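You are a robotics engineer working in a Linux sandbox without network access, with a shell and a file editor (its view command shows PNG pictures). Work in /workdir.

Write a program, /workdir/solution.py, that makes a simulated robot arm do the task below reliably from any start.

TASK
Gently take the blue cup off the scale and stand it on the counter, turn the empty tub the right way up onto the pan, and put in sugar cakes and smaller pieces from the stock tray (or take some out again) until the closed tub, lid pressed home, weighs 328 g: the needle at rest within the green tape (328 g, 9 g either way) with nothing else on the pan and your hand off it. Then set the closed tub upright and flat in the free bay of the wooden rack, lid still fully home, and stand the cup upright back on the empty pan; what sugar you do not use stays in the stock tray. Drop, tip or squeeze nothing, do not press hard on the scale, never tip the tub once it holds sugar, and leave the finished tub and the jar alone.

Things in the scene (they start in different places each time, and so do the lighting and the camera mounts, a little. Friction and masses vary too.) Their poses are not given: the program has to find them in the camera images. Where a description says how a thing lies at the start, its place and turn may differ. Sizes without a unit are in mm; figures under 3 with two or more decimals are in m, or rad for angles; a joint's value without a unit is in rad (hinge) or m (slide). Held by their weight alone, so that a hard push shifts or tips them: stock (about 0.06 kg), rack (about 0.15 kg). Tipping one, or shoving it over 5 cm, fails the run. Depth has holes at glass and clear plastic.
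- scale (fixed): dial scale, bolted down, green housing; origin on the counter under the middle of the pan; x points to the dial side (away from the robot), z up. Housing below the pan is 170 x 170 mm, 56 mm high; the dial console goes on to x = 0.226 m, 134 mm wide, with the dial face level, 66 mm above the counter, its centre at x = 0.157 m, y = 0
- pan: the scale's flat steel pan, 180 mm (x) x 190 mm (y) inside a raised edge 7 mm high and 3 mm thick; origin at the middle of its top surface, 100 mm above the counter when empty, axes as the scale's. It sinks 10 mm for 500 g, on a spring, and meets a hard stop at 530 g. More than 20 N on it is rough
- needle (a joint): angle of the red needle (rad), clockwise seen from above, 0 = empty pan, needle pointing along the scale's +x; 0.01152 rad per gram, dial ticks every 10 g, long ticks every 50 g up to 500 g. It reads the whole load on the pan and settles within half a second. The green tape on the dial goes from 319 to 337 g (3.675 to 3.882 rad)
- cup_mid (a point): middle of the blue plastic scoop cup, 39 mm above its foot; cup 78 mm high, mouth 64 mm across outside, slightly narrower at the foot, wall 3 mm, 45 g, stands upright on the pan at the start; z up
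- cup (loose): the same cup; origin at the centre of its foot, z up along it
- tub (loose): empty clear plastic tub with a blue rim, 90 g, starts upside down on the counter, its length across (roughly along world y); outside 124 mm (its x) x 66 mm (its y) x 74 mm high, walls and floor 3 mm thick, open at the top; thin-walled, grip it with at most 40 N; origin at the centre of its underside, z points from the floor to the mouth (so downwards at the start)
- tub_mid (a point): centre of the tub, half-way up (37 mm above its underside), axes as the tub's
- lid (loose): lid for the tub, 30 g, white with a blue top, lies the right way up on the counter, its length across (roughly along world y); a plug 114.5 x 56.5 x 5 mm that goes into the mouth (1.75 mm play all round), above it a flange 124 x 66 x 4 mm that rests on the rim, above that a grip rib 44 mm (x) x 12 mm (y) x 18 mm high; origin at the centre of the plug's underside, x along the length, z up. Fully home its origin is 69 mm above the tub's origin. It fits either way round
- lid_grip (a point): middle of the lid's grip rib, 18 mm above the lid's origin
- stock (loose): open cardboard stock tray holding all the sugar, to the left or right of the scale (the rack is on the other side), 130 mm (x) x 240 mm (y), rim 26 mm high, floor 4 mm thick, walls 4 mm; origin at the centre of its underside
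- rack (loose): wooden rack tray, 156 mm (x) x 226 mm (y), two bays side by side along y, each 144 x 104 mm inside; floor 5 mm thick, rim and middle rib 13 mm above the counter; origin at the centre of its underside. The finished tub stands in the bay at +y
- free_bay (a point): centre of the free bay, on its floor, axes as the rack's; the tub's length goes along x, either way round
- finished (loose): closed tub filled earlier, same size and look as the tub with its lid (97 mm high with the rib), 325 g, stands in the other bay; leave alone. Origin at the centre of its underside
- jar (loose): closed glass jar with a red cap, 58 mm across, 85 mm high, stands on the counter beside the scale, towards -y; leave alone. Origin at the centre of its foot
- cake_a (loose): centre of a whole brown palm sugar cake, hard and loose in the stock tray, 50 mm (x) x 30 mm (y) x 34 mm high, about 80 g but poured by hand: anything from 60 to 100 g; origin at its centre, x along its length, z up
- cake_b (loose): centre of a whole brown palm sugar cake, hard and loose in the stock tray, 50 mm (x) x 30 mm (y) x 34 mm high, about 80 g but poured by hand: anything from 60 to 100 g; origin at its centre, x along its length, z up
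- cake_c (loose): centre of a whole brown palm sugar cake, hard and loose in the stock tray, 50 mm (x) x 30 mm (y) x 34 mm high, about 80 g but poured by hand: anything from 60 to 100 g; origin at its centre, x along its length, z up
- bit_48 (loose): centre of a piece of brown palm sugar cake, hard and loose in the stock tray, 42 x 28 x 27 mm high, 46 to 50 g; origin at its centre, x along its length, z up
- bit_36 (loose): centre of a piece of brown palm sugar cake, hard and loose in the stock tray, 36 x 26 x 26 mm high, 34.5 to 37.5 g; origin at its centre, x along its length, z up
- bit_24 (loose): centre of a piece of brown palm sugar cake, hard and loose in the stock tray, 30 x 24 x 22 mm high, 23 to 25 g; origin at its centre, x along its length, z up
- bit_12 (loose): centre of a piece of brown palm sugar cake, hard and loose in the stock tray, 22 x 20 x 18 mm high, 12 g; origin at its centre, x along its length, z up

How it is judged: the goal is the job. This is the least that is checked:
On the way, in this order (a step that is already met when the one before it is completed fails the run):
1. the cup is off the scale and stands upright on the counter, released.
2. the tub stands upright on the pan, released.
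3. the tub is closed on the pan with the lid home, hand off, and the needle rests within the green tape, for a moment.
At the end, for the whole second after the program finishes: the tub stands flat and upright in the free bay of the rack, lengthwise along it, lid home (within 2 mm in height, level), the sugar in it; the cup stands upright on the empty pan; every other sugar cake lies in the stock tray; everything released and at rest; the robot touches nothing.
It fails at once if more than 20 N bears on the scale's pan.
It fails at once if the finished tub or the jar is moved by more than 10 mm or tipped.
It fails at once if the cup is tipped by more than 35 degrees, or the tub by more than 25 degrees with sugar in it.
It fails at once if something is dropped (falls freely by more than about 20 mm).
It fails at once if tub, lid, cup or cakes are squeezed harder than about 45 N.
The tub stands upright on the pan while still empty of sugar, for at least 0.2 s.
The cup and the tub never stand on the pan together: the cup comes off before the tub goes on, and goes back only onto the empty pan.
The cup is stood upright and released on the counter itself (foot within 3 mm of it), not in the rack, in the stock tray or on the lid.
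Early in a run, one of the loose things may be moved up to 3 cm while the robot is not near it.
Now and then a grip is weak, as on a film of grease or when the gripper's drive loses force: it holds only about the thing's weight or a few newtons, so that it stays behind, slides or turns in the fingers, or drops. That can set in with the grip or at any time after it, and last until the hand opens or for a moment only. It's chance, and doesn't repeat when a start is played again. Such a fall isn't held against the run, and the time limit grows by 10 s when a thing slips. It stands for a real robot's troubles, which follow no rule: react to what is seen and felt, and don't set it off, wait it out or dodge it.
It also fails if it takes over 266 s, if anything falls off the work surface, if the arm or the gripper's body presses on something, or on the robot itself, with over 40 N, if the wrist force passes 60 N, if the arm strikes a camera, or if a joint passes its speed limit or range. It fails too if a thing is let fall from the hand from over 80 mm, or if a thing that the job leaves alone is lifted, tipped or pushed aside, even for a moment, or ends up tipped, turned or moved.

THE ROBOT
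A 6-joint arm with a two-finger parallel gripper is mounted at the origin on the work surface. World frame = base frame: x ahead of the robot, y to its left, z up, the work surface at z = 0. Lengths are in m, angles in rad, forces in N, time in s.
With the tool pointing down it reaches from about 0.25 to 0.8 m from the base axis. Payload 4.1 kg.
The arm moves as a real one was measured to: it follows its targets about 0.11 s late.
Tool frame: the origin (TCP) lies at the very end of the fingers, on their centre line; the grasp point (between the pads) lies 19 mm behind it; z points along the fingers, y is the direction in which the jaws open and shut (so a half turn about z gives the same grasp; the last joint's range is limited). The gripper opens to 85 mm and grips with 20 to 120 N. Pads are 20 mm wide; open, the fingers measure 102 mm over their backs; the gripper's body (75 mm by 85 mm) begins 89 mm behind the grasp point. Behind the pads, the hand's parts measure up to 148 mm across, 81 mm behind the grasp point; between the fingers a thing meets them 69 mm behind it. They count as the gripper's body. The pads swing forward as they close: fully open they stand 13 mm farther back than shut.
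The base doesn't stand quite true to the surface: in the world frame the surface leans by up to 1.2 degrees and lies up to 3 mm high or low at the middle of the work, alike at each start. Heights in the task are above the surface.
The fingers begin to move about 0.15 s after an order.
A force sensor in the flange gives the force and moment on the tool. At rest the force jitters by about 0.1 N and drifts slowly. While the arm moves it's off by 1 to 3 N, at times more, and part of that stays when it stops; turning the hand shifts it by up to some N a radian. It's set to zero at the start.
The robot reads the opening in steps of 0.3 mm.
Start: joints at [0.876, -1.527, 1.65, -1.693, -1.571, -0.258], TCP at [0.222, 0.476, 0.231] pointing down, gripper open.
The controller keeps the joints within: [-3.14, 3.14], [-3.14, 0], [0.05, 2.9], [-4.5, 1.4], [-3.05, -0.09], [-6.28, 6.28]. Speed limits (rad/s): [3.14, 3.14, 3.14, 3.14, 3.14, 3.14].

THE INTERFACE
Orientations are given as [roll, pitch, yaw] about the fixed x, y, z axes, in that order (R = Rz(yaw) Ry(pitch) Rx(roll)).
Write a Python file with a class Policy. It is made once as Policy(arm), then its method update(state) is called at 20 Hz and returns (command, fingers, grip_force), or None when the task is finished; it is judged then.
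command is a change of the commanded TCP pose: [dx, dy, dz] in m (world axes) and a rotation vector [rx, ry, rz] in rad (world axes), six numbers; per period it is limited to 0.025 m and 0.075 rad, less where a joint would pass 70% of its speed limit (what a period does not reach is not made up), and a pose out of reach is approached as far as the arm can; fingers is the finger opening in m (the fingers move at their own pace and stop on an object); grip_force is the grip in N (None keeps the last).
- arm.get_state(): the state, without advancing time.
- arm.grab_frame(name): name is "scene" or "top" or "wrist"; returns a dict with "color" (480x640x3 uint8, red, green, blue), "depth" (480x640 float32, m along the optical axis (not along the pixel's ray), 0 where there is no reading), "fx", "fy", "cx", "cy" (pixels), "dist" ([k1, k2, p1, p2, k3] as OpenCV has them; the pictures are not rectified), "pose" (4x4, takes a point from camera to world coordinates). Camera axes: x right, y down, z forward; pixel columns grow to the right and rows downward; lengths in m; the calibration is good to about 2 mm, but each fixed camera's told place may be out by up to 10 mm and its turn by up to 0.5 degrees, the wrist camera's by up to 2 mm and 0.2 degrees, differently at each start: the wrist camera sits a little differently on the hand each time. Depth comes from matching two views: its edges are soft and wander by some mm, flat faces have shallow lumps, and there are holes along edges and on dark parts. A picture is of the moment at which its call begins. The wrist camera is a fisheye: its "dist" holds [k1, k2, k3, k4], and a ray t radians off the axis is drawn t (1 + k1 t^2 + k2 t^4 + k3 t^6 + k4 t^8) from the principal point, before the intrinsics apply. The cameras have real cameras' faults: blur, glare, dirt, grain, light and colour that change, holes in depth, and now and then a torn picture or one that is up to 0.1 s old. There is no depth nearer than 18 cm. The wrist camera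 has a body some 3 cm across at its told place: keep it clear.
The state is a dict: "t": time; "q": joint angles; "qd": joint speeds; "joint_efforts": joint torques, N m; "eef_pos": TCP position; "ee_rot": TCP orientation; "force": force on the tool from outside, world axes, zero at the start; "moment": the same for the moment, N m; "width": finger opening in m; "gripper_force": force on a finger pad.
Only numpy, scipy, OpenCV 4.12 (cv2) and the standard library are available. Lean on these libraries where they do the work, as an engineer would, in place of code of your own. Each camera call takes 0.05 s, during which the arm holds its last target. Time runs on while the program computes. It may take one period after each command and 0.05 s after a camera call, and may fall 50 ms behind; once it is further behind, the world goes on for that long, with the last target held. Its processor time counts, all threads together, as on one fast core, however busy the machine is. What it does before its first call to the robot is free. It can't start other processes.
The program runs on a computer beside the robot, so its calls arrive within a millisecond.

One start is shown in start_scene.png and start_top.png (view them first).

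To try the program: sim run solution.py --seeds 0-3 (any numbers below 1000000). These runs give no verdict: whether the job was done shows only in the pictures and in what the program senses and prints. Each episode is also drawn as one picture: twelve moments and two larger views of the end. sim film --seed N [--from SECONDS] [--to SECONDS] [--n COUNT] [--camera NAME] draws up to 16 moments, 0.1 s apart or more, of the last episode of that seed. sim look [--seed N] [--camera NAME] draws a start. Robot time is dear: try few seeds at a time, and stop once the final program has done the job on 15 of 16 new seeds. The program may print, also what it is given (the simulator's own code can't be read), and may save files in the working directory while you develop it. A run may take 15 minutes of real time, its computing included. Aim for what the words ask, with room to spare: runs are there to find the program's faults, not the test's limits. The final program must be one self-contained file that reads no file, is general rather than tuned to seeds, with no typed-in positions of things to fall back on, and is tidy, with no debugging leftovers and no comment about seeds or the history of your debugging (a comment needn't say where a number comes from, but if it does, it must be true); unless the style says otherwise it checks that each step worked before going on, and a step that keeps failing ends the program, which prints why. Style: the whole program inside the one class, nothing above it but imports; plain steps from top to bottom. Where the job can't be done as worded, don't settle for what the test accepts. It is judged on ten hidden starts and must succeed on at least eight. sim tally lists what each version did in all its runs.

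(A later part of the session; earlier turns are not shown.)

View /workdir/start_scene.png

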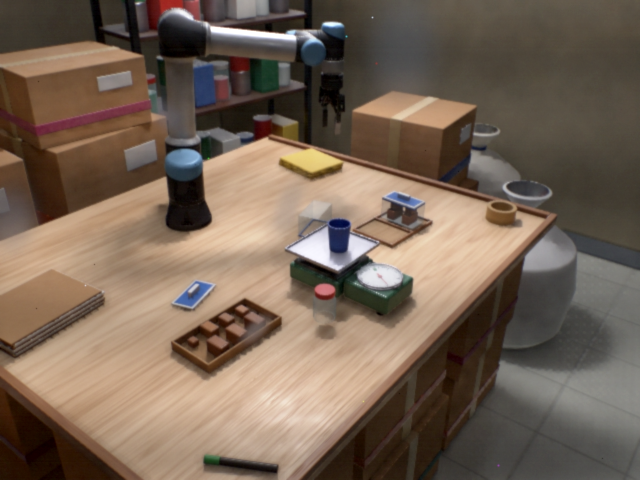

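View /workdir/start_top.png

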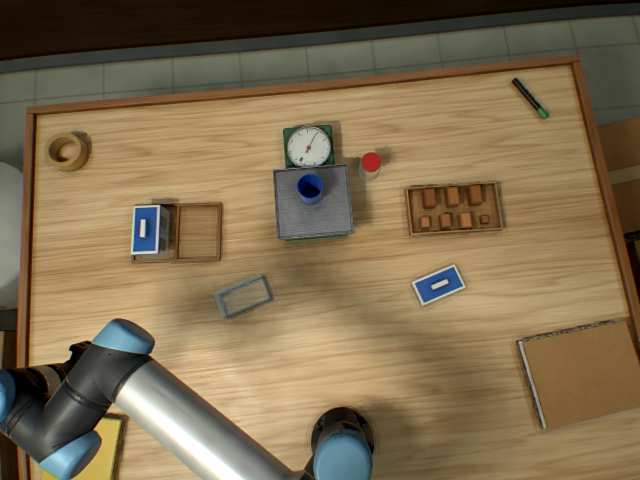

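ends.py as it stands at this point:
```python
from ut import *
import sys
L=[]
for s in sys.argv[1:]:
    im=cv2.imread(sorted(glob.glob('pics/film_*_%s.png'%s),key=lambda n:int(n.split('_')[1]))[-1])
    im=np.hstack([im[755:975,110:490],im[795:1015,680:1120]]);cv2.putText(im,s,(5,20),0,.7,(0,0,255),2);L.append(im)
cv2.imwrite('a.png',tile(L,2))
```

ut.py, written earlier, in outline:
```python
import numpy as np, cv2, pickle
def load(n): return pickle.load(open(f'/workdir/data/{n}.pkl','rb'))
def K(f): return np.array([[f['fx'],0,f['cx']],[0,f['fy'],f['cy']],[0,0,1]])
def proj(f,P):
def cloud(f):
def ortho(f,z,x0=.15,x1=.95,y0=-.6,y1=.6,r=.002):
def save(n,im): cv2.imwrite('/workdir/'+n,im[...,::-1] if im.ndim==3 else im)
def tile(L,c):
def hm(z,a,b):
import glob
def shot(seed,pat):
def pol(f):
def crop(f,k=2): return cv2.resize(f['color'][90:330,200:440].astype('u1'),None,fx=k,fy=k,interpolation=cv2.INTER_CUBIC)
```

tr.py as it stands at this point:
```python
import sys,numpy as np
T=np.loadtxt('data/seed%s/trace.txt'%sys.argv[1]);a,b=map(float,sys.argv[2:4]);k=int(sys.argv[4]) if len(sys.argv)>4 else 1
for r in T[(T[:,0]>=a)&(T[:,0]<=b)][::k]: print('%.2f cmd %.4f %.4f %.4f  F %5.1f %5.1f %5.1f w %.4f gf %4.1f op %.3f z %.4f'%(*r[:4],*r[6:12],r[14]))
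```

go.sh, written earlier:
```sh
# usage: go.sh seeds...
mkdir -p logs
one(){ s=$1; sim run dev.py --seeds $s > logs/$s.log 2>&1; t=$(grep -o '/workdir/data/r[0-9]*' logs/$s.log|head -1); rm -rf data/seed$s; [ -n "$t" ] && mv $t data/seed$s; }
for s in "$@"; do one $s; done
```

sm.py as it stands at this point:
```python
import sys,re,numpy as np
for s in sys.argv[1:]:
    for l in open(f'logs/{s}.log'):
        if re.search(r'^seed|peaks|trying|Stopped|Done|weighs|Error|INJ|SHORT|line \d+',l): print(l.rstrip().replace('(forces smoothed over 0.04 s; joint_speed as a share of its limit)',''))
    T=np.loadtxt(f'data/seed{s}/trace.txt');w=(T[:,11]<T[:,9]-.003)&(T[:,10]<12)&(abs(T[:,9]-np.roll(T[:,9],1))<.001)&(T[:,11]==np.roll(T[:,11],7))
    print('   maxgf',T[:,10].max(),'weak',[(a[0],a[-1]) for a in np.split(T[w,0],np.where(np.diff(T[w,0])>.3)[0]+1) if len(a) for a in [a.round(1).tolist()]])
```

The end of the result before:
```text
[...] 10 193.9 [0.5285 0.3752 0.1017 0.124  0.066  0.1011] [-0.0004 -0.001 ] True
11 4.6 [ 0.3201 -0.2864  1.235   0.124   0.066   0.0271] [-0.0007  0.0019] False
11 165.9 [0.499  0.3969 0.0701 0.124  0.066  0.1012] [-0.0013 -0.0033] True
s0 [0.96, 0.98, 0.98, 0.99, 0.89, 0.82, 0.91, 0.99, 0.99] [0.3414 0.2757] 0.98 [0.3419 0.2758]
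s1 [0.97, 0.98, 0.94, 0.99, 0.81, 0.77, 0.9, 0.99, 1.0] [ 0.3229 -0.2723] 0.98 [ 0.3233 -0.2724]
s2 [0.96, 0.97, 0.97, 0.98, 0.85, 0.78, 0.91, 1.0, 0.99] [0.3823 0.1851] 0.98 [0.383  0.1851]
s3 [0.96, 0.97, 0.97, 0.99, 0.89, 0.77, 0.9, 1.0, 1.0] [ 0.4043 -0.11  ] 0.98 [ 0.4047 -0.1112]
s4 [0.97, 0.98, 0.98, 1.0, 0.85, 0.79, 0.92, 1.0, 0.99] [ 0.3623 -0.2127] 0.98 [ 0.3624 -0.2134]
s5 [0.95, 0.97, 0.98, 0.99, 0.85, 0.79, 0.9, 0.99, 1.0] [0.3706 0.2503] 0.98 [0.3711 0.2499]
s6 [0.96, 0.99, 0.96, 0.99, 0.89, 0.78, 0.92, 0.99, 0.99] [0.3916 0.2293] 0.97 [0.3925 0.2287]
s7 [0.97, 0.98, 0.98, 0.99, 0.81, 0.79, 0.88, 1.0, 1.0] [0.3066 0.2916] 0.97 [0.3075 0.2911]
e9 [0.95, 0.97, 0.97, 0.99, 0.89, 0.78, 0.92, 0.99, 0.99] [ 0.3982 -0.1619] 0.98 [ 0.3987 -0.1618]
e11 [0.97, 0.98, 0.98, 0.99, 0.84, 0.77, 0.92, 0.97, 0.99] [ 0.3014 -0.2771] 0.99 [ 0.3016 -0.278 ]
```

```bash
cd /workdir; rm -rf data/seed{1,3,5,7}; sh go.sh 6 8 12 13; python3 sm.py 6 8 12 13; grep -h align_camera logs/{6,8,12,13}.log | cut -c 85-140; python3 ends.py 6 8 12 13; awk 'length>120{print FILENAME": "FNR": "length}' parts/*.py; wc -l solution.py
```

View /workdir/a.png

```text
seed 6: ran (167.91 s, 1.51 s of it while the program computed)
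  peaks : {'wrist_N': 9.43, 'joint_speed': 0.48}
    With the lid home the tub weighs 332.0 g.
    Done at 166 s.
seed 6 drawn, picture: /workdir/pics/film_42_6.png
   maxgf 31.2126 weak []
seed 8: ran (185.49 s, 1.69 s of it while the program computed)
  peaks : {'wrist_N': 9.57, 'joint_speed': 0.5}
    With the lid home the tub weighs 328.5 g.
    Done at 183 s.
seed 8 drawn, picture: /workdir/pics/film_41_8.png
   maxgf 30.325 weak []
seed 12: ran (178.32 s, 1.48 s of it while the program computed)
  peaks : {'wrist_N': 17.06, 'joint_speed': 0.5}
    16 s, trying to take the cup off the scale: the grip is weak
    With the lid home the tub weighs 331.8 g.
    Done at 176 s.
seed 12 drawn, picture: /workdir/pics/film_40_12.png
   maxgf 30.2472 weak [(15.8, 18.0)]
seed 13: ran (180.96 s, 1.51 s of it while the program computed)
  peaks : {'wrist_N': 13.3, 'joint_speed': 0.5}
    With the lid home the tub weighs 332.4 g.
    142 s, trying to set the tub in the rack: the grip is weak
    Done at 179 s.
seed 13 drawn, picture: /workdir/pics/film_39_13.png
   maxgf 36.4043 weak [(141.6, 141.8)]
1 gf 0.0 {'wrist': array([-0.0011, -0.0011,  0.0016]), '
1 gf 0.0 {'wrist': array([-0.0007,  0.0005,  0.0006]), '
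1 gf 0.0 {'wrist': array([-0.0018, -0.0004,  0.0011]), '
1 gf 0.0 {'wrist': array([-0.0009, -0.0012,  0.0001]), '
parts/2job.py: 287: 122
parts/3motion.py: 86: 121
parts/4find.py: 30: 122
parts/4find.py: 37: 121
parts/4find.py: 56: 121
parts/4find.py: 71: 121
1158 solution.py
```

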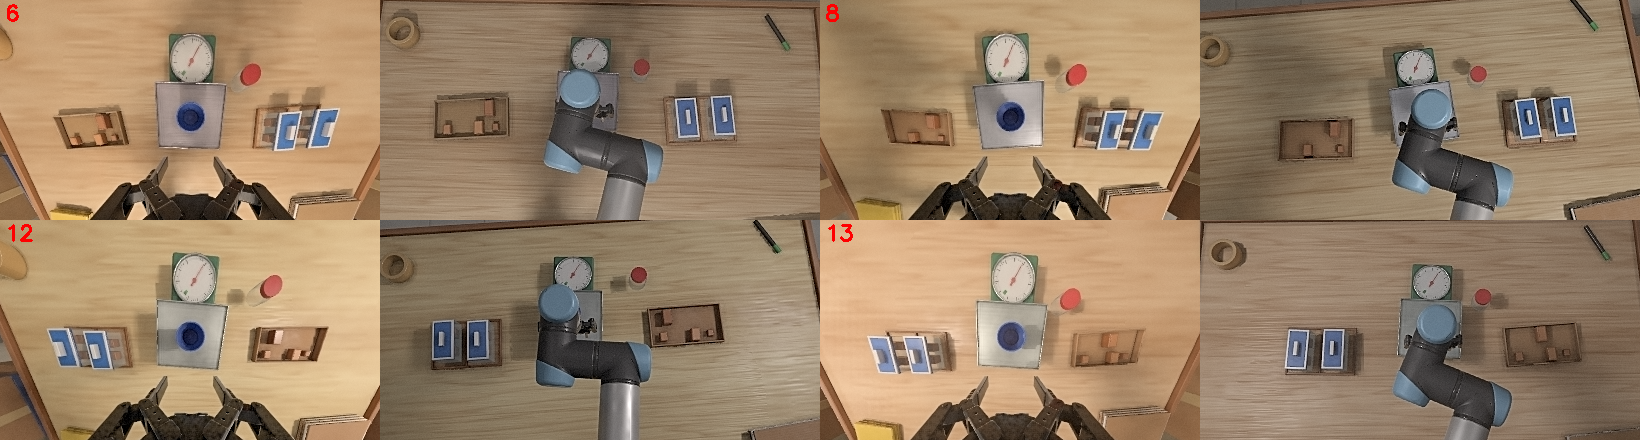

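```bash
cd /workdir; python3 - <<'E'
from ut import *
from scipy.ndimage import median_filter
for s in (0,2,4,6,8,9,10,11,12,13):
    T=np.loadtxt(f'data/seed{s}/trace.txt');pan=shot(s,'*wrist')['things']['pan']
    F=T[:,8]-median_filter(T[:,8],101);on=(abs(T[:,1:3]-pan[:2])<.095).all(1)
    i=(F*on).argmax();j=F.argmax();print(s,'pan %.1f N at %.1f'%(F[i],T[i,0]),'any %.1f at %.1f'%(F[j],T[j,0]))
E
python3 tr.py 12 15.4 18.5 3; sed -n 1,420p solution.py
```

```text
0 pan 4.5 N at 208.5 any 19.3 at 158.7
2 pan 2.5 N at 21.9 any 20.5 at 95.5
4 pan 2.4 N at 167.3 any 18.9 at 86.7
6 pan 2.1 N at 53.8 any 18.0 at 71.5
8 pan 2.9 N at 53.7 any 20.9 at 105.1
9 pan 2.2 N at 22.5 any 20.3 at 110.5
10 pan 2.3 N at 92.7 any 21.3 at 84.9
11 pan 2.4 N at 92.8 any 19.3 at 76.1
12 pan 2.3 N at 15.3 any 19.3 at 7.3
13 pan 10.3 N at 143.3 any 20.5 at 70.0
15.43 cmd 0.5785 0.0422 0.1433  F   0.1   1.3   1.0 w 0.0627 gf 25.3 op 0.049 z 0.1391
15.57 cmd 0.5785 0.0422 0.1510  F  -0.4   1.7  -1.1 w 0.0627 gf 25.2 op 0.049 z 0.1408
15.72 cmd 0.5785 0.0422 0.1511  F  -0.6   1.1  -0.4 w 0.0627 gf 25.2 op 0.049 z 0.1470
15.88 cmd 0.5785 0.0422 0.1511  F  -0.9   1.1  -1.1 w 0.0645 gf  1.6 op 0.049 z 0.1480
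16.02 cmd 0.5785 0.0422 0.1511  F  -0.9   1.5  -0.8 w 0.0619 gf  3.6 op 0.049 z 0.1480
16.18 cmd 0.5785 0.0422 0.1498  F  -1.2   1.3  -0.5 w 0.0619 gf  3.6 op 0.049 z 0.1480
16.32 cmd 0.5785 0.0422 0.1479  F   0.3   1.6   0.6 w 0.0619 gf  3.3 op 0.049 z 0.1468
16.48 cmd 0.5785 0.0422 0.1460  F  -0.5   2.1   0.1 w 0.0619 gf  3.4 op 0.049 z 0.1450
16.62 cmd 0.5785 0.0422 0.1441  F  -0.7   2.2   0.6 w 0.0619 gf  3.4 op 0.049 z 0.1430
16.77 cmd 0.5786 0.0422 0.1459  F  -0.2   1.6   0.6 w 0.0619 gf  3.3 op 0.049 z 0.1422
16.93 cmd 0.5786 0.0422 0.1459  F  -0.3   1.4   0.6 w 0.0619 gf  3.3 op 0.049 z 0.1430
17.07 cmd 0.5786 0.0422 0.1459  F  -0.4   1.4   0.4 w 0.0619 gf  3.3 op 0.049 z 0.1428
17.23 cmd 0.5786 0.0422 0.1450  F  -0.6   1.6   0.2 w 0.0619 gf  3.3 op 0.049 z 0.1427
17.38 cmd 0.5786 0.0422 0.1441  F  -0.8   2.2   0.7 w 0.0619 gf  3.4 op 0.049 z 0.1420
17.52 cmd 0.5786 0.0422 0.1433  F  -0.5   1.8   0.8 w 0.0619 gf  3.4 op 0.049 z 0.1411
17.68 cmd 0.5785 0.0422 0.1424  F  -0.5   1.2   0.9 w 0.0619 gf  3.4 op 0.049 z 0.1403
17.82 cmd 0.5785 0.0422 0.1421  F  -0.5   1.4   0.2 w 0.0619 gf  3.4 op 0.049 z 0.1394
17.98 cmd 0.5785 0.0422 0.1421  F  -0.8   1.5   0.8 w 0.0619 gf  3.4 op 0.049 z 0.1391
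18.12 cmd 0.5785 0.0422 0.1421  F  -1.0   1.5   0.6 w 0.0619 gf  3.3 op 0.074 z 0.1391
18.27 cmd 0.5785 0.0422 0.1421  F  -1.0   1.6   0.6 w 0.0678 gf  0.0 op 0.074 z 0.1391
18.43 cmd 0.5785 0.0422 0.1555  F  -1.3   1.2  -0.4 w 0.0740 gf  0.0 op 0.074 z 0.1397
import itertools

import cv2
import numpy as np
from scipy import ndimage
from scipy.spatial.transform import Rotation


class Policy:
    """Weighs out a tub of palm sugar, closes it and puts it in the rack.

    The steps are generators that yield one command per period. Lengths are in m, weights in g.
    Places are in the counter frame: the world frame tipped so that the counter is z = 0.
    A hand pose is [x, y, z, yaw, lean]; lean turns the hand about the line of its jaws and is
    negative with the wrist camera uppermost. A thing is a box [x, y, yaw, length, width, top].
    """

    PERIOD = 0.05
    TRIES = 5
    OPEN, GRIP = 0.085, 22.0
    CAMERA_AHEAD = 0.08                 # of the TCP, along the tool's x
    WRIST_BEHIND, WRIST_ASIDE = 0.31, 0.133     # behind the TCP, and out of the arm's plane
    TARGET, TAPE = 328.0, 9.0
    RAD_PER_GRAM, SINK_PER_GRAM = 0.01152, 0.01 / 500
    CUP_WIDTH, CUP_HEIGHT, CUP_WEIGHT = 0.064, 0.078, 45.0
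    TUB_LENGTH, TUB_WIDTH, TUB_HEIGHT, TUB_WALL, TUB_WEIGHT = 0.124, 0.066, 0.074, 0.003, 90.0
    LID_HEIGHT, LID_SEAT = 0.027, 0.069
    HEADROOM = 0.0685                   # sugar may reach this high above the tub's underside
    BAY = 0.055                         # from the rack's middle to a bay's
    PIECES = 7
    SUGAR = {80: (0.050, 0.030, 0.034), 48: (0.042, 0.028, 0.027), 36: (0.036, 0.026, 0.026),
             24: (0.030, 0.024, 0.022), 12: (0.022, 0.020, 0.018)}
    WORK_MIDDLE, WORK_HALF = np.array([0.5, 0.0]), np.array([0.35, 0.66])   # the counter within reach
    ANY_YAW, SMALL_YAW = np.arange(0, np.pi, 0.13), np.arange(-0.36, 0.37, 0.045)

    def __init__(self, arm):
        cv2.setNumThreads(1)
        self.arm = arm
        self.state = None
        self.pose = None                # commanded hand pose
        self.sent = None                # the same as last sent, a matrix in the world frame
        self.opening = self.OPEN
        self.held = None                # the grip on what is in the hand
        self.lost_at = None             # where something slipped out of the hand

        self.counter = np.eye(4)        # counter frame to world
        self.counter_sightings = []
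        self.camera_shift = {name: np.zeros(3) for name in ("wrist", "top", "scene")}
        self.dial_seen = {}             # where each fixed camera puts the dial
        self.rays = {}

        self.things = {}
        self.clutter = None             # map of what stands on the counter at the start
        self.turning_spot = None
        self.mouth = None               # the way the empty tub's mouth faces, in its box's axes
        self.lid_slope = None           # along and across the lid
        self.closed = False

        self.load = self.CUP_WEIGHT     # on the pan
        self.lid_weight = 30.0
        self.bit_weights = {kind: float(kind) for kind in (48, 36, 24, 12)}
        self.pieces_in_tub = 0
        self.last_added = None
        self.steps = self.job()

    def update(self, state):
        self.state = state
        try:
            return next(self.steps, None)
        except RuntimeError as reason:
            print(f"Stopped at {state['t']:.0f} s: {reason}")
            return None

    # ---------------------------------------------------------------- the job

    def job(self):
        self.make_up_shortfall()
        yield from self.attempt("survey the counter", self.survey)
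        yield from self.attempt("touch the counter", self.touch_counter)
        yield from self.attempt("locate the scale", self.locate_scale)
        yield from self.attempt("take the cup off the scale", self.cup_off)
        yield from self.attempt("stand the tub on the pan", self.tub_on)
        yield from self.attempt("align the wrist camera", self.align_camera)
        for _ in range(self.TRIES):
            yield from self.attempt("fill the tub", self.fill)
            if (yield from self.attempt("close and weigh the tub", self.close_and_weigh)):
                break
            yield from self.attempt("take the lid off again", self.lid_off)
        else:
            raise RuntimeError("the tub does not close at the right weight")
        yield from self.attempt("set the tub in the rack", self.tub_to_rack)
        yield from self.attempt("put the cup back", self.cup_on)
        print(f"Done at {self.state['t']:.0f} s.")

    def attempt(self, name, step):
        """Runs a step; if it fails, frees the hand and starts the step afresh."""
        for tries in range(self.TRIES):
            try:
                if tries:
                    yield from self.free_hand()
                return (yield from step())
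            except RuntimeError as reason:
                print(f"{self.state['t']:.0f} s, trying to {name}: {reason}")
        yield from self.free_hand()
        raise RuntimeError(f"could not {name} in {self.TRIES} tries")

    @staticmethod
    def require(condition, complaint):
        if not condition:
            raise RuntimeError(complaint)

    # ---------------------------------------------------------------- step 1: get the bearings

    def survey(self):
        """Finds everything roughly with the top camera."""
        yield from self.wait(0.1)
        shot = self.shoot("top")
        grid = self.grid(self.WORK_MIDDLE, self.WORK_HALF, 0.004)
        heights = self.height_map(shot, self.WORK_MIDDLE, self.WORK_HALF, 0.004)
        self.clutter = ndimage.binary_opening(heights > 0.007, np.ones((2, 2)))

        def search(name, view, length, width, top):
            unclaimed = np.min([self.outside(box, grid) for box in self.things.values()], 0) > 0.004
            parts = [(self.block(length + 0.02, width + 0.02), 0), (self.block(length, width), 1)]
            score, place = self.match(view * unclaimed, self.WORK_MIDDLE, 0.004, parts, self.ANY_YAW)
            self.require(score > 0.5, f"the {name} is not to be seen")
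            self.things[name] = np.r_[place, length, width, top]
            return place

        self.things = {}
        scale = self.find_scale(shot, self.WORK_MIDDLE, self.WORK_HALF - 0.15, 0.004)
        self.dial_seen = {"top": self.find_dial(shot), "scene": self.find_dial(self.shoot("scene"))}
        self.things["cup"] = np.r_[scale, 0.17, 0.18, 0.18]     # anywhere on the pan
        finished = search("finished tub", np.abs(heights - 0.088) < 0.018, 0.124, 0.066, 0.102)
        self.find_rack(shot, finished - (0, self.BAY, 0), 0.02, 0.004)
        self.find_stock(shot, self.offset(scale, 0, 0.4 * np.sign(scale[1] - finished[1])), 0.15, 0.004)
        search("jar", np.abs(heights - 0.085) < 0.015, 0.055, 0.055, 0.085)
        level = np.dstack([grid, np.full(heights.shape, 0.009)])
        blue = self.sample(shot, self.blueness(shot), level)
        blue = np.clip(blue - np.median(blue), 0, 0.3) + 0.1
        search("lid", blue * (np.abs(heights - 0.017) < 0.013), 0.12, 0.062, self.LID_HEIGHT)
        holes = self.sample(shot, np.float32(shot["depth"] == 0), level + (0, 0, 0.028))
        search("tub", holes, 0.132, 0.074, self.TUB_HEIGHT)

    def touch_counter(self):
        """Corrects the wrist camera's height on the hand by a light touch on the bare counter."""
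        self.opening = 0.0
        self.turning_spot = self.free_spot(self.offset(self.things["pan"], -0.25), 0.12)
        touch = np.r_[self.turning_spot, 0.0, 0.0, 0.0]
        yield from self.look(self.offset(touch, self.CAMERA_AHEAD), 0.0, 0.13)
        yield from self.travel(self.raised(touch, 0.005))
        felt = yield from self.feel(self.raised(touch, -0.005), 0.003, 2.5)
        error = self.pose[2]
        self.require(felt and abs(error) < 0.003, "the counter is not felt where it is seen")
        self.camera_shift["wrist"][2] -= error
        for sighting in self.counter_sightings:
            sighting[3] += sighting[2] * error
        yield from self.move(self.raised(touch, 0.02))
        self.opening = self.OPEN

    def locate_scale(self):
        """Finds the scale with the wrist camera and brings the fixed cameras into line with it."""
        pan = self.things["pan"]
        self.find_scale((yield from self.look(pan, 0.0, 0.21)), pan, 0.03, 0.0015)
        for name, place in self.dial_seen.items():
            self.camera_shift[name][:2] = self.things["dial"][:2] - place
        for name in ("finished tub", "rack", "stock", "jar", "tub", "lid"):
            self.things[name][:2] += self.camera_shift["top"][:2]

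    # ---------------------------------------------------------------- step 2: the cup comes off

    def cup_off(self):
        yield from self.move_cup(self.free_spot(self.things["pan"], 0.1, [self.turning_spot]))
        self.require(abs((yield from self.weigh())) < 7, "the pan is not empty")

    def move_cup(self, place):
        """Stands the cup at a place, and looks that it does stand there."""
        cup = yield from self.seek("cup", self.find_cup, 0.0)
        hang = 0.043
        grasps = [np.r_[cup[:2], self.floor_at(cup) + hang, yaw, 0.0] for yaw in (0, 0.5, -0.5, 1, -1, 1.5)]
        yield from self.pick(self.best_grasp(grasps, self.OPEN, self.all_but("cup")), cup, self.OPEN)
        floor = self.floor_at(place, self.CUP_WEIGHT)
        yield from self.set_down(np.r_[place, floor + hang, self.pose[3:]], hang + 0.01, 0.032)
        cup[:] = np.r_[place, cup[2:5], floor + self.CUP_HEIGHT]
        yield from self.release(self.OPEN)
        cup = yield from self.seek("cup", self.find_cup, self.pose[3])
        self.require(np.linalg.norm(cup[:2] - place) < 0.03, "the cup is not where it was put")

    # ---------------------------------------------------------------- step 3: the tub goes on

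    def tub_on(self):
        """Turns the tub by quarter turns, setting it down between them, until it stands on the pan."""
        pan = self.things["pan"]
        for _ in range(6):
            tub = self.things["tub"]
            yaw = 0.0 if self.on_pan(tub) else self.nearest(tub[2], np.clip(self.pose[3], -1, 1))
            tub = yield from self.seek("tub", self.find_tub, yaw)
            if self.mouth[2] > 0 and np.linalg.norm((tub - pan)[:2]) < 0.015 and abs(np.cos(tub[2] - pan[2])) < 0.2:
                self.require((yield from self.weigh()) > 60, "the tub does not rest on the pan")
                self.lost_at = None
                return
            yield from self.turn_tub(tub)
        raise RuntimeError("the tub will not stay the right way up")

    def turn_tub(self, tub):
        """Grips the tub with the hand leaning one way and sets it down leaning the other way, so that
        the face behind the hand comes up. If it is upright, or hemmed in, it is only carried."""
        floor, lean, mouth = self.floor_at(tub), np.pi / 4, self.mouth
        length, width, height = tub[3], tub[4], tub[5] - floor
        yaw = self.nearest(tub[2], self.pose[3])
        ways = (yaw, yaw - np.copysign(np.pi, yaw))
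        if mouth[0]:        # on end: from the mouth's side
            way = self.nearest(tub[2] + np.pi * (mouth[0] > 0), 0.0, 2 * np.pi)
            grasps = [np.r_[self.offset(tub, mouth[0] * 0.014), floor + 0.06, way, -lean]]
        elif mouth[1]:      # on its side: by a corner, where the rim bears the pad
            grasps = [np.r_[self.offset(np.r_[tub[:2], way], -0.04), tub[5] - 0.023, way, -lean] for way in ways]
        else:
            grasps = [np.r_[tub[:2], tub[5] - 0.023, way, -lean] for way in ways if mouth[2] < 0]
        grasps += [np.r_[self.offset(tub, share * length), tub[5] - 0.03, yaw, 0.0]
                   for share in (0, 0.15, -0.15, 0.3, -0.3)]
        grasp = self.best_grasp(grasps, self.OPEN, self.all_but("tub"))
        yield from self.pick(grasp, tub, self.OPEN)

        along, up = self.relative(np.r_[tub[:2], grasp[3]], grasp)[0], grasp[2] - floor - height / 2
        if grasp[4]:
            along, up, length, height = up, -along, height, length
        crosswise = np.copysign(np.pi / 2, grasp[3])
        if mouth[2] > 0 or (mouth[0] and grasp[4]):
            place = self.things["pan"][:3] + (0, 0, crosswise)
        else:
            place = np.r_[self.turning_spot, crosswise]
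        floor = self.floor_at(place, self.TUB_WEIGHT - self.load)
        pose = np.r_[self.offset(place, along), floor + height / 2 + up, place[2], -grasp[4]]
        yield from self.set_down(pose, max(0.08, height / 2 + up), 0.045)
        if self.pose[2] > pose[2] + 0.008:      # it has moved in the fingers and may come to rest on end
            height = self.TUB_LENGTH
        tub[:] = np.r_[place, length, width, floor + height]
        yield from self.release(self.OPEN)

    def align_camera(self):
        """Corrects the wrist camera's place across the hand, from the tub's rim seen at two yaws."""
        places, axes = [], []
        for yaw in (0.0, np.pi / 2):
            tub = self.things["tub"]
            places.append(self.find_rim((yield from self.look(tub, yaw, 0.2)), tub)[:2])
            axes.append(self.sent[:2, :2])
        shift = np.linalg.solve(axes[0] - axes[1], places[1] - places[0])
        self.require(np.linalg.norm(shift) < 0.0035, "the two pictures of the tub do not agree")
        self.camera_shift["wrist"][:2] += shift

    # ---------------------------------------------------------------- step 4: the sugar

    def fill(self):
        """Adds sugar, or takes some out, until only the lid's weight is wanting. Two cakes go side
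        by side on the tub's floor and a smaller piece may go on each."""
        for _ in range(12):
            shot = yield from self.look(self.things["tub"], 0.0, 0.2)
            wanting = self.TARGET - self.lid_weight - (yield from self.weigh_sugar())
            tub = self.find_rim(shot, self.things["tub"])
            contents = self.find_contents(shot)
            spilt = None if self.lost_at is None else self.find_spilt(shot)
            fits = contents[:, 2].max() < self.HEADROOM
            if spilt is not None:
                self.lost_at = spilt
            if fits and abs(wanting) <= 6 and self.lost_at is None:
                return
            stocked = yield from self.take_stock()
            if spilt is not None or len(stocked) + self.pieces_in_tub < self.PIECES:
                if self.lost_at is not None and (yield from self.gather(stocked)):
                    continue
            self.require(spilt is None, "something lies on the pan beside the tub")
            self.lost_at = None
            choice = self.choose_sugar(stocked, contents, wanting) if fits else None
            if choice:
                self.last_added, piece, seat = choice
                place = np.r_[self.offset(tub, seat[0]), tub[2] - np.pi / 2]
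                yield from self.move_sugar(piece, stocked, place, self.floor_at(tub, self.last_added) + seat[1])
            elif fits and abs(wanting) <= self.TAPE - 2:
                return
            else:
                inside = [found for found in self.find_sugar(shot, tub, 0.07) if self.outside(tub, found[1]) < 0]
                yield from self.return_sugar(sorted(inside, key=lambda found: -found[1][5]), stocked)
        raise RuntimeError("the weight does not come right")

    def weigh_sugar(self):
        """Weighs the open tub, and notes what the change says about the last piece."""
        before = self.load
        change = (yield from self.weigh()) - before
        self.pieces_in_tub += int(change > 6) - int(change < -6)
        if self.last_added in self.bit_weights and abs(change - self.last_added) < 3:
            self.bit_weights[self.last_added] = change
        self.last_added = None
        return self.load

    def take_stock(self):
        """The pieces in the stock tray."""
        shot = yield from self.look(self.things["stock"], 0.0, 0.07)
        stock = self.find_stock(shot, self.things["stock"], 0.05, 0.002)
        return [found for found in self.find_sugar(shot, stock, 0.14) if self.outside(stock, found[1]) < 0]

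    def choose_sugar(self, stocked, contents, wanting):
        """The nominal weight, box and seat of the next piece: a cake, or else the heaviest of the
        smaller pieces that together best make up the weight. None if nothing would help."""
        options = {}
        for kind, piece in stocked:
            for way in (piece, self.crosswise(piece)):
                seat = self.seat(way, contents)
                room = self.sugar_grasp(way, stocked)[0]
                rank = (room > 0.002, way[3] > way[4] - 0.003, way[6] == self.SUGAR[kind][2], abs(np.cos(way[2])))
                if seat and room > 0 and rank > options.get(kind, ((),))[0]:
                    options[kind] = (rank, way, seat)
        if wanting > 98:
            best = [kind for kind in options if kind not in self.bit_weights]
        else:
            bits = [kind for kind in self.bit_weights if kind in options]
            counts = range(max(4 - self.pieces_in_tub, 1) + 1)
            best = min((chosen for count in counts for chosen in itertools.combinations(bits, count)),
                       key=lambda chosen: abs(wanting - sum(self.bit_weights[kind] for kind in chosen)))
        return (best[0], *options[best[0]][1:]) if best else None

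    def seat(self, piece, contents):
        """The best place along the tub, and its height, where a piece rests firmly, fits under the
        lid and leaves room for the fingers. None if there is none."""
        length, width, height = piece[3], piece[4], piece[6]
        seats = []
        for along in np.arange(-0.029, 0.03, 0.002):
            apart, aside = np.abs(contents[:, 0] - along), np.abs(contents[:, 1])
            under_piece = (apart < width / 2 + 0.002) & (aside < length / 2 + 0.002)
            under_fingers = (apart < width / 2 + 0.011) & (aside < 0.013)
            middle = contents[(apart < 0.006) & (aside < 0.006), 2]
            support = np.median(middle)
            to_wall = self.TUB_LENGTH / 2 - self.TUB_WALL - abs(along) - width / 2
            if (contents[under_piece | under_fingers, 2].max() < np.percentile(middle, 10) + 0.005
                    and support + height < self.HEADROOM and to_wall > (0.017 if support < 0.02 else 0.012)):
                seats.append((along, support))
        return min(seats, key=lambda seat: (seat[1] > 0.01, round(abs(abs(seat[0]) - 0.023), 4)), default=None)

    def gather(self, stocked):
        """Looks for a fallen piece and puts it back in the stock tray. True if there was one."""
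        for place in (self.lost_at, self.things["stock"], self.things["pan"]):
            strays = self.find_strays((yield from self.look(place, 0.0, 0.15)), place)
            if strays:
                place = strays[0][1]
                strays = self.find_strays((yield from self.look(place, 0.0, place[5] + 0.04)), place)
                yield from self.return_sugar(strays, stocked)
                return True
        return False

    def return_sugar(self, pieces, stocked):
        """Puts the first of the pieces that can be gripped in the roomiest part of the stock tray."""
        leans = (0.0, -0.5, 0.5)
        ways = [way for _, piece in pieces for way in (piece, self.crosswise(piece))
                if self.sugar_grasp(way, pieces, leans)[0] > 0]
        self.require(ways, "the piece that must go back to the stock tray cannot be gripped")
        piece, stock = ways[0], self.things["stock"]
        spots = self.grid(np.zeros(2), (stock[3:5] - piece[3:5]) / 2 - (0.008, 0.022), 0.002).reshape(-1, 2)
        gaps = [(np.abs(spots - self.relative(stock, other)) - (piece[3:5] + other[3:5]) / 2 - (0, 0.01)).max(1)
                for _, other in stocked]
        spot = spots[np.min([*gaps, np.ones(len(spots))], axis=0).argmax()]
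        yield from self.move_sugar(piece, pieces, np.r_[self.offset(stock, *spot), stock[2]], self.floor_at(stock), leans)

    def sugar_grasp(self, piece, neighbours, leans=(0.0,)):
        """The room for the hand, the pose and the opening with which to grip a piece across its width."""
        boxes = [other for _, other in neighbours if not np.array_equal(other[:2], piece[:2])]
        boxes += self.walls(self.things["stock"], 0.004, 0.026)
        boxes += self.walls(self.things["tub"], self.TUB_WALL, self.things["tub"][5])
        boxes += self.all_but("stock", "tub", "rack", "pan" if self.on_pan(piece) else "")
        options = []
        for lean, spare, depth in itertools.product(leans, (0.012, 0.006), (0.019, 0.012)):
            height = piece[5] - min(depth, piece[6] - 0.007)
            grasp = np.r_[piece[:2], height, self.nearest(piece[2], 0.0), lean]
            options.append((self.room_to_grasp(grasp, piece[4] + spare, boxes), grasp, piece[4] + spare))
        return max(options, key=lambda option: min(option[0], 0.003))

    def move_sugar(self, piece, neighbours, place, floor, leans=(0.0,)):
        """Sets a piece down at a place [x, y, yaw], on a floor of the given height."""
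        tub = self.things["tub"]
        _, grasp, opening = self.sugar_grasp(piece, neighbours, leans)
        hang = grasp[2] - piece[5] + piece[6]
        yield from self.pick(grasp, piece, opening)
        allowance = tub[5] - floor + 0.008 if self.outside(tub, place) < 0 else 0.04
        yield from self.set_down(np.r_[place[:2], floor + hang - 0.0005, place[2], grasp[4]], hang, allowance)
        self.require(self.pose[2] < floor + piece[6], "something is in the way below")
        yield from self.release(piece[4] + 0.004)

    # ---------------------------------------------------------------- step 5: the lid

    def close_and_weigh(self):
        """Puts the lid on. True if it is home and the needle rests well within the green tape."""
        open_weight = self.load
        yield from self.lid_on()
        yield from self.seek("lid", self.find_lid, 0.0)
        weight = yield from self.weigh()
        yield from self.wait(0.5)
        if abs(weight - open_weight - self.lid_weight) < 10:
            self.lid_weight = weight - open_weight
        print(f"With the lid {'home' if self.lid_is_home() else 'not home'} the tub weighs {weight:.1f} g.")
        return self.lid_is_home() and abs(weight - self.TARGET) < self.TAPE - 1

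    def lid_on(self):
        """Sets the lid in the tub's mouth and presses it lightly home."""
        tub = self.things["tub"]
        yield from self.move_lid(tub, self.floor_at(tub, self.lid_weight) + self.LID_SEAT - 0.0015)

    def lid_off(self):
        yield from self.move_lid(np.r_[self.free_spot(self.turning_spot, 0.1), np.pi / 2], 0.0)
        yield from self.weigh()

    def lid_is_home(self):
        """Whether the lid, as last seen, lies level at the height of its seat."""
        lid = self.things["lid"]
        proud = abs(lid[5] - self.LID_HEIGHT - self.LID_SEAT - self.floor_at(lid))
        return proud < 0.0018 and proud + np.abs(self.lid_slope) @ lid[3:5] / 2 < 0.0028

    def move_lid(self, place, floor):
        """Takes the lid by its rib, leaning the hand if the scale is in the way, and sets it down."""
        lid = self.things["lid"]
        yaw = self.nearest(lid[2], np.copysign(np.pi / 2, self.things["pan"][1] - lid[1]))
        lid = yield from self.seek("lid", self.find_lid, yaw)
        yaw = self.nearest(lid[2], np.clip(yaw, -1, 1))
```

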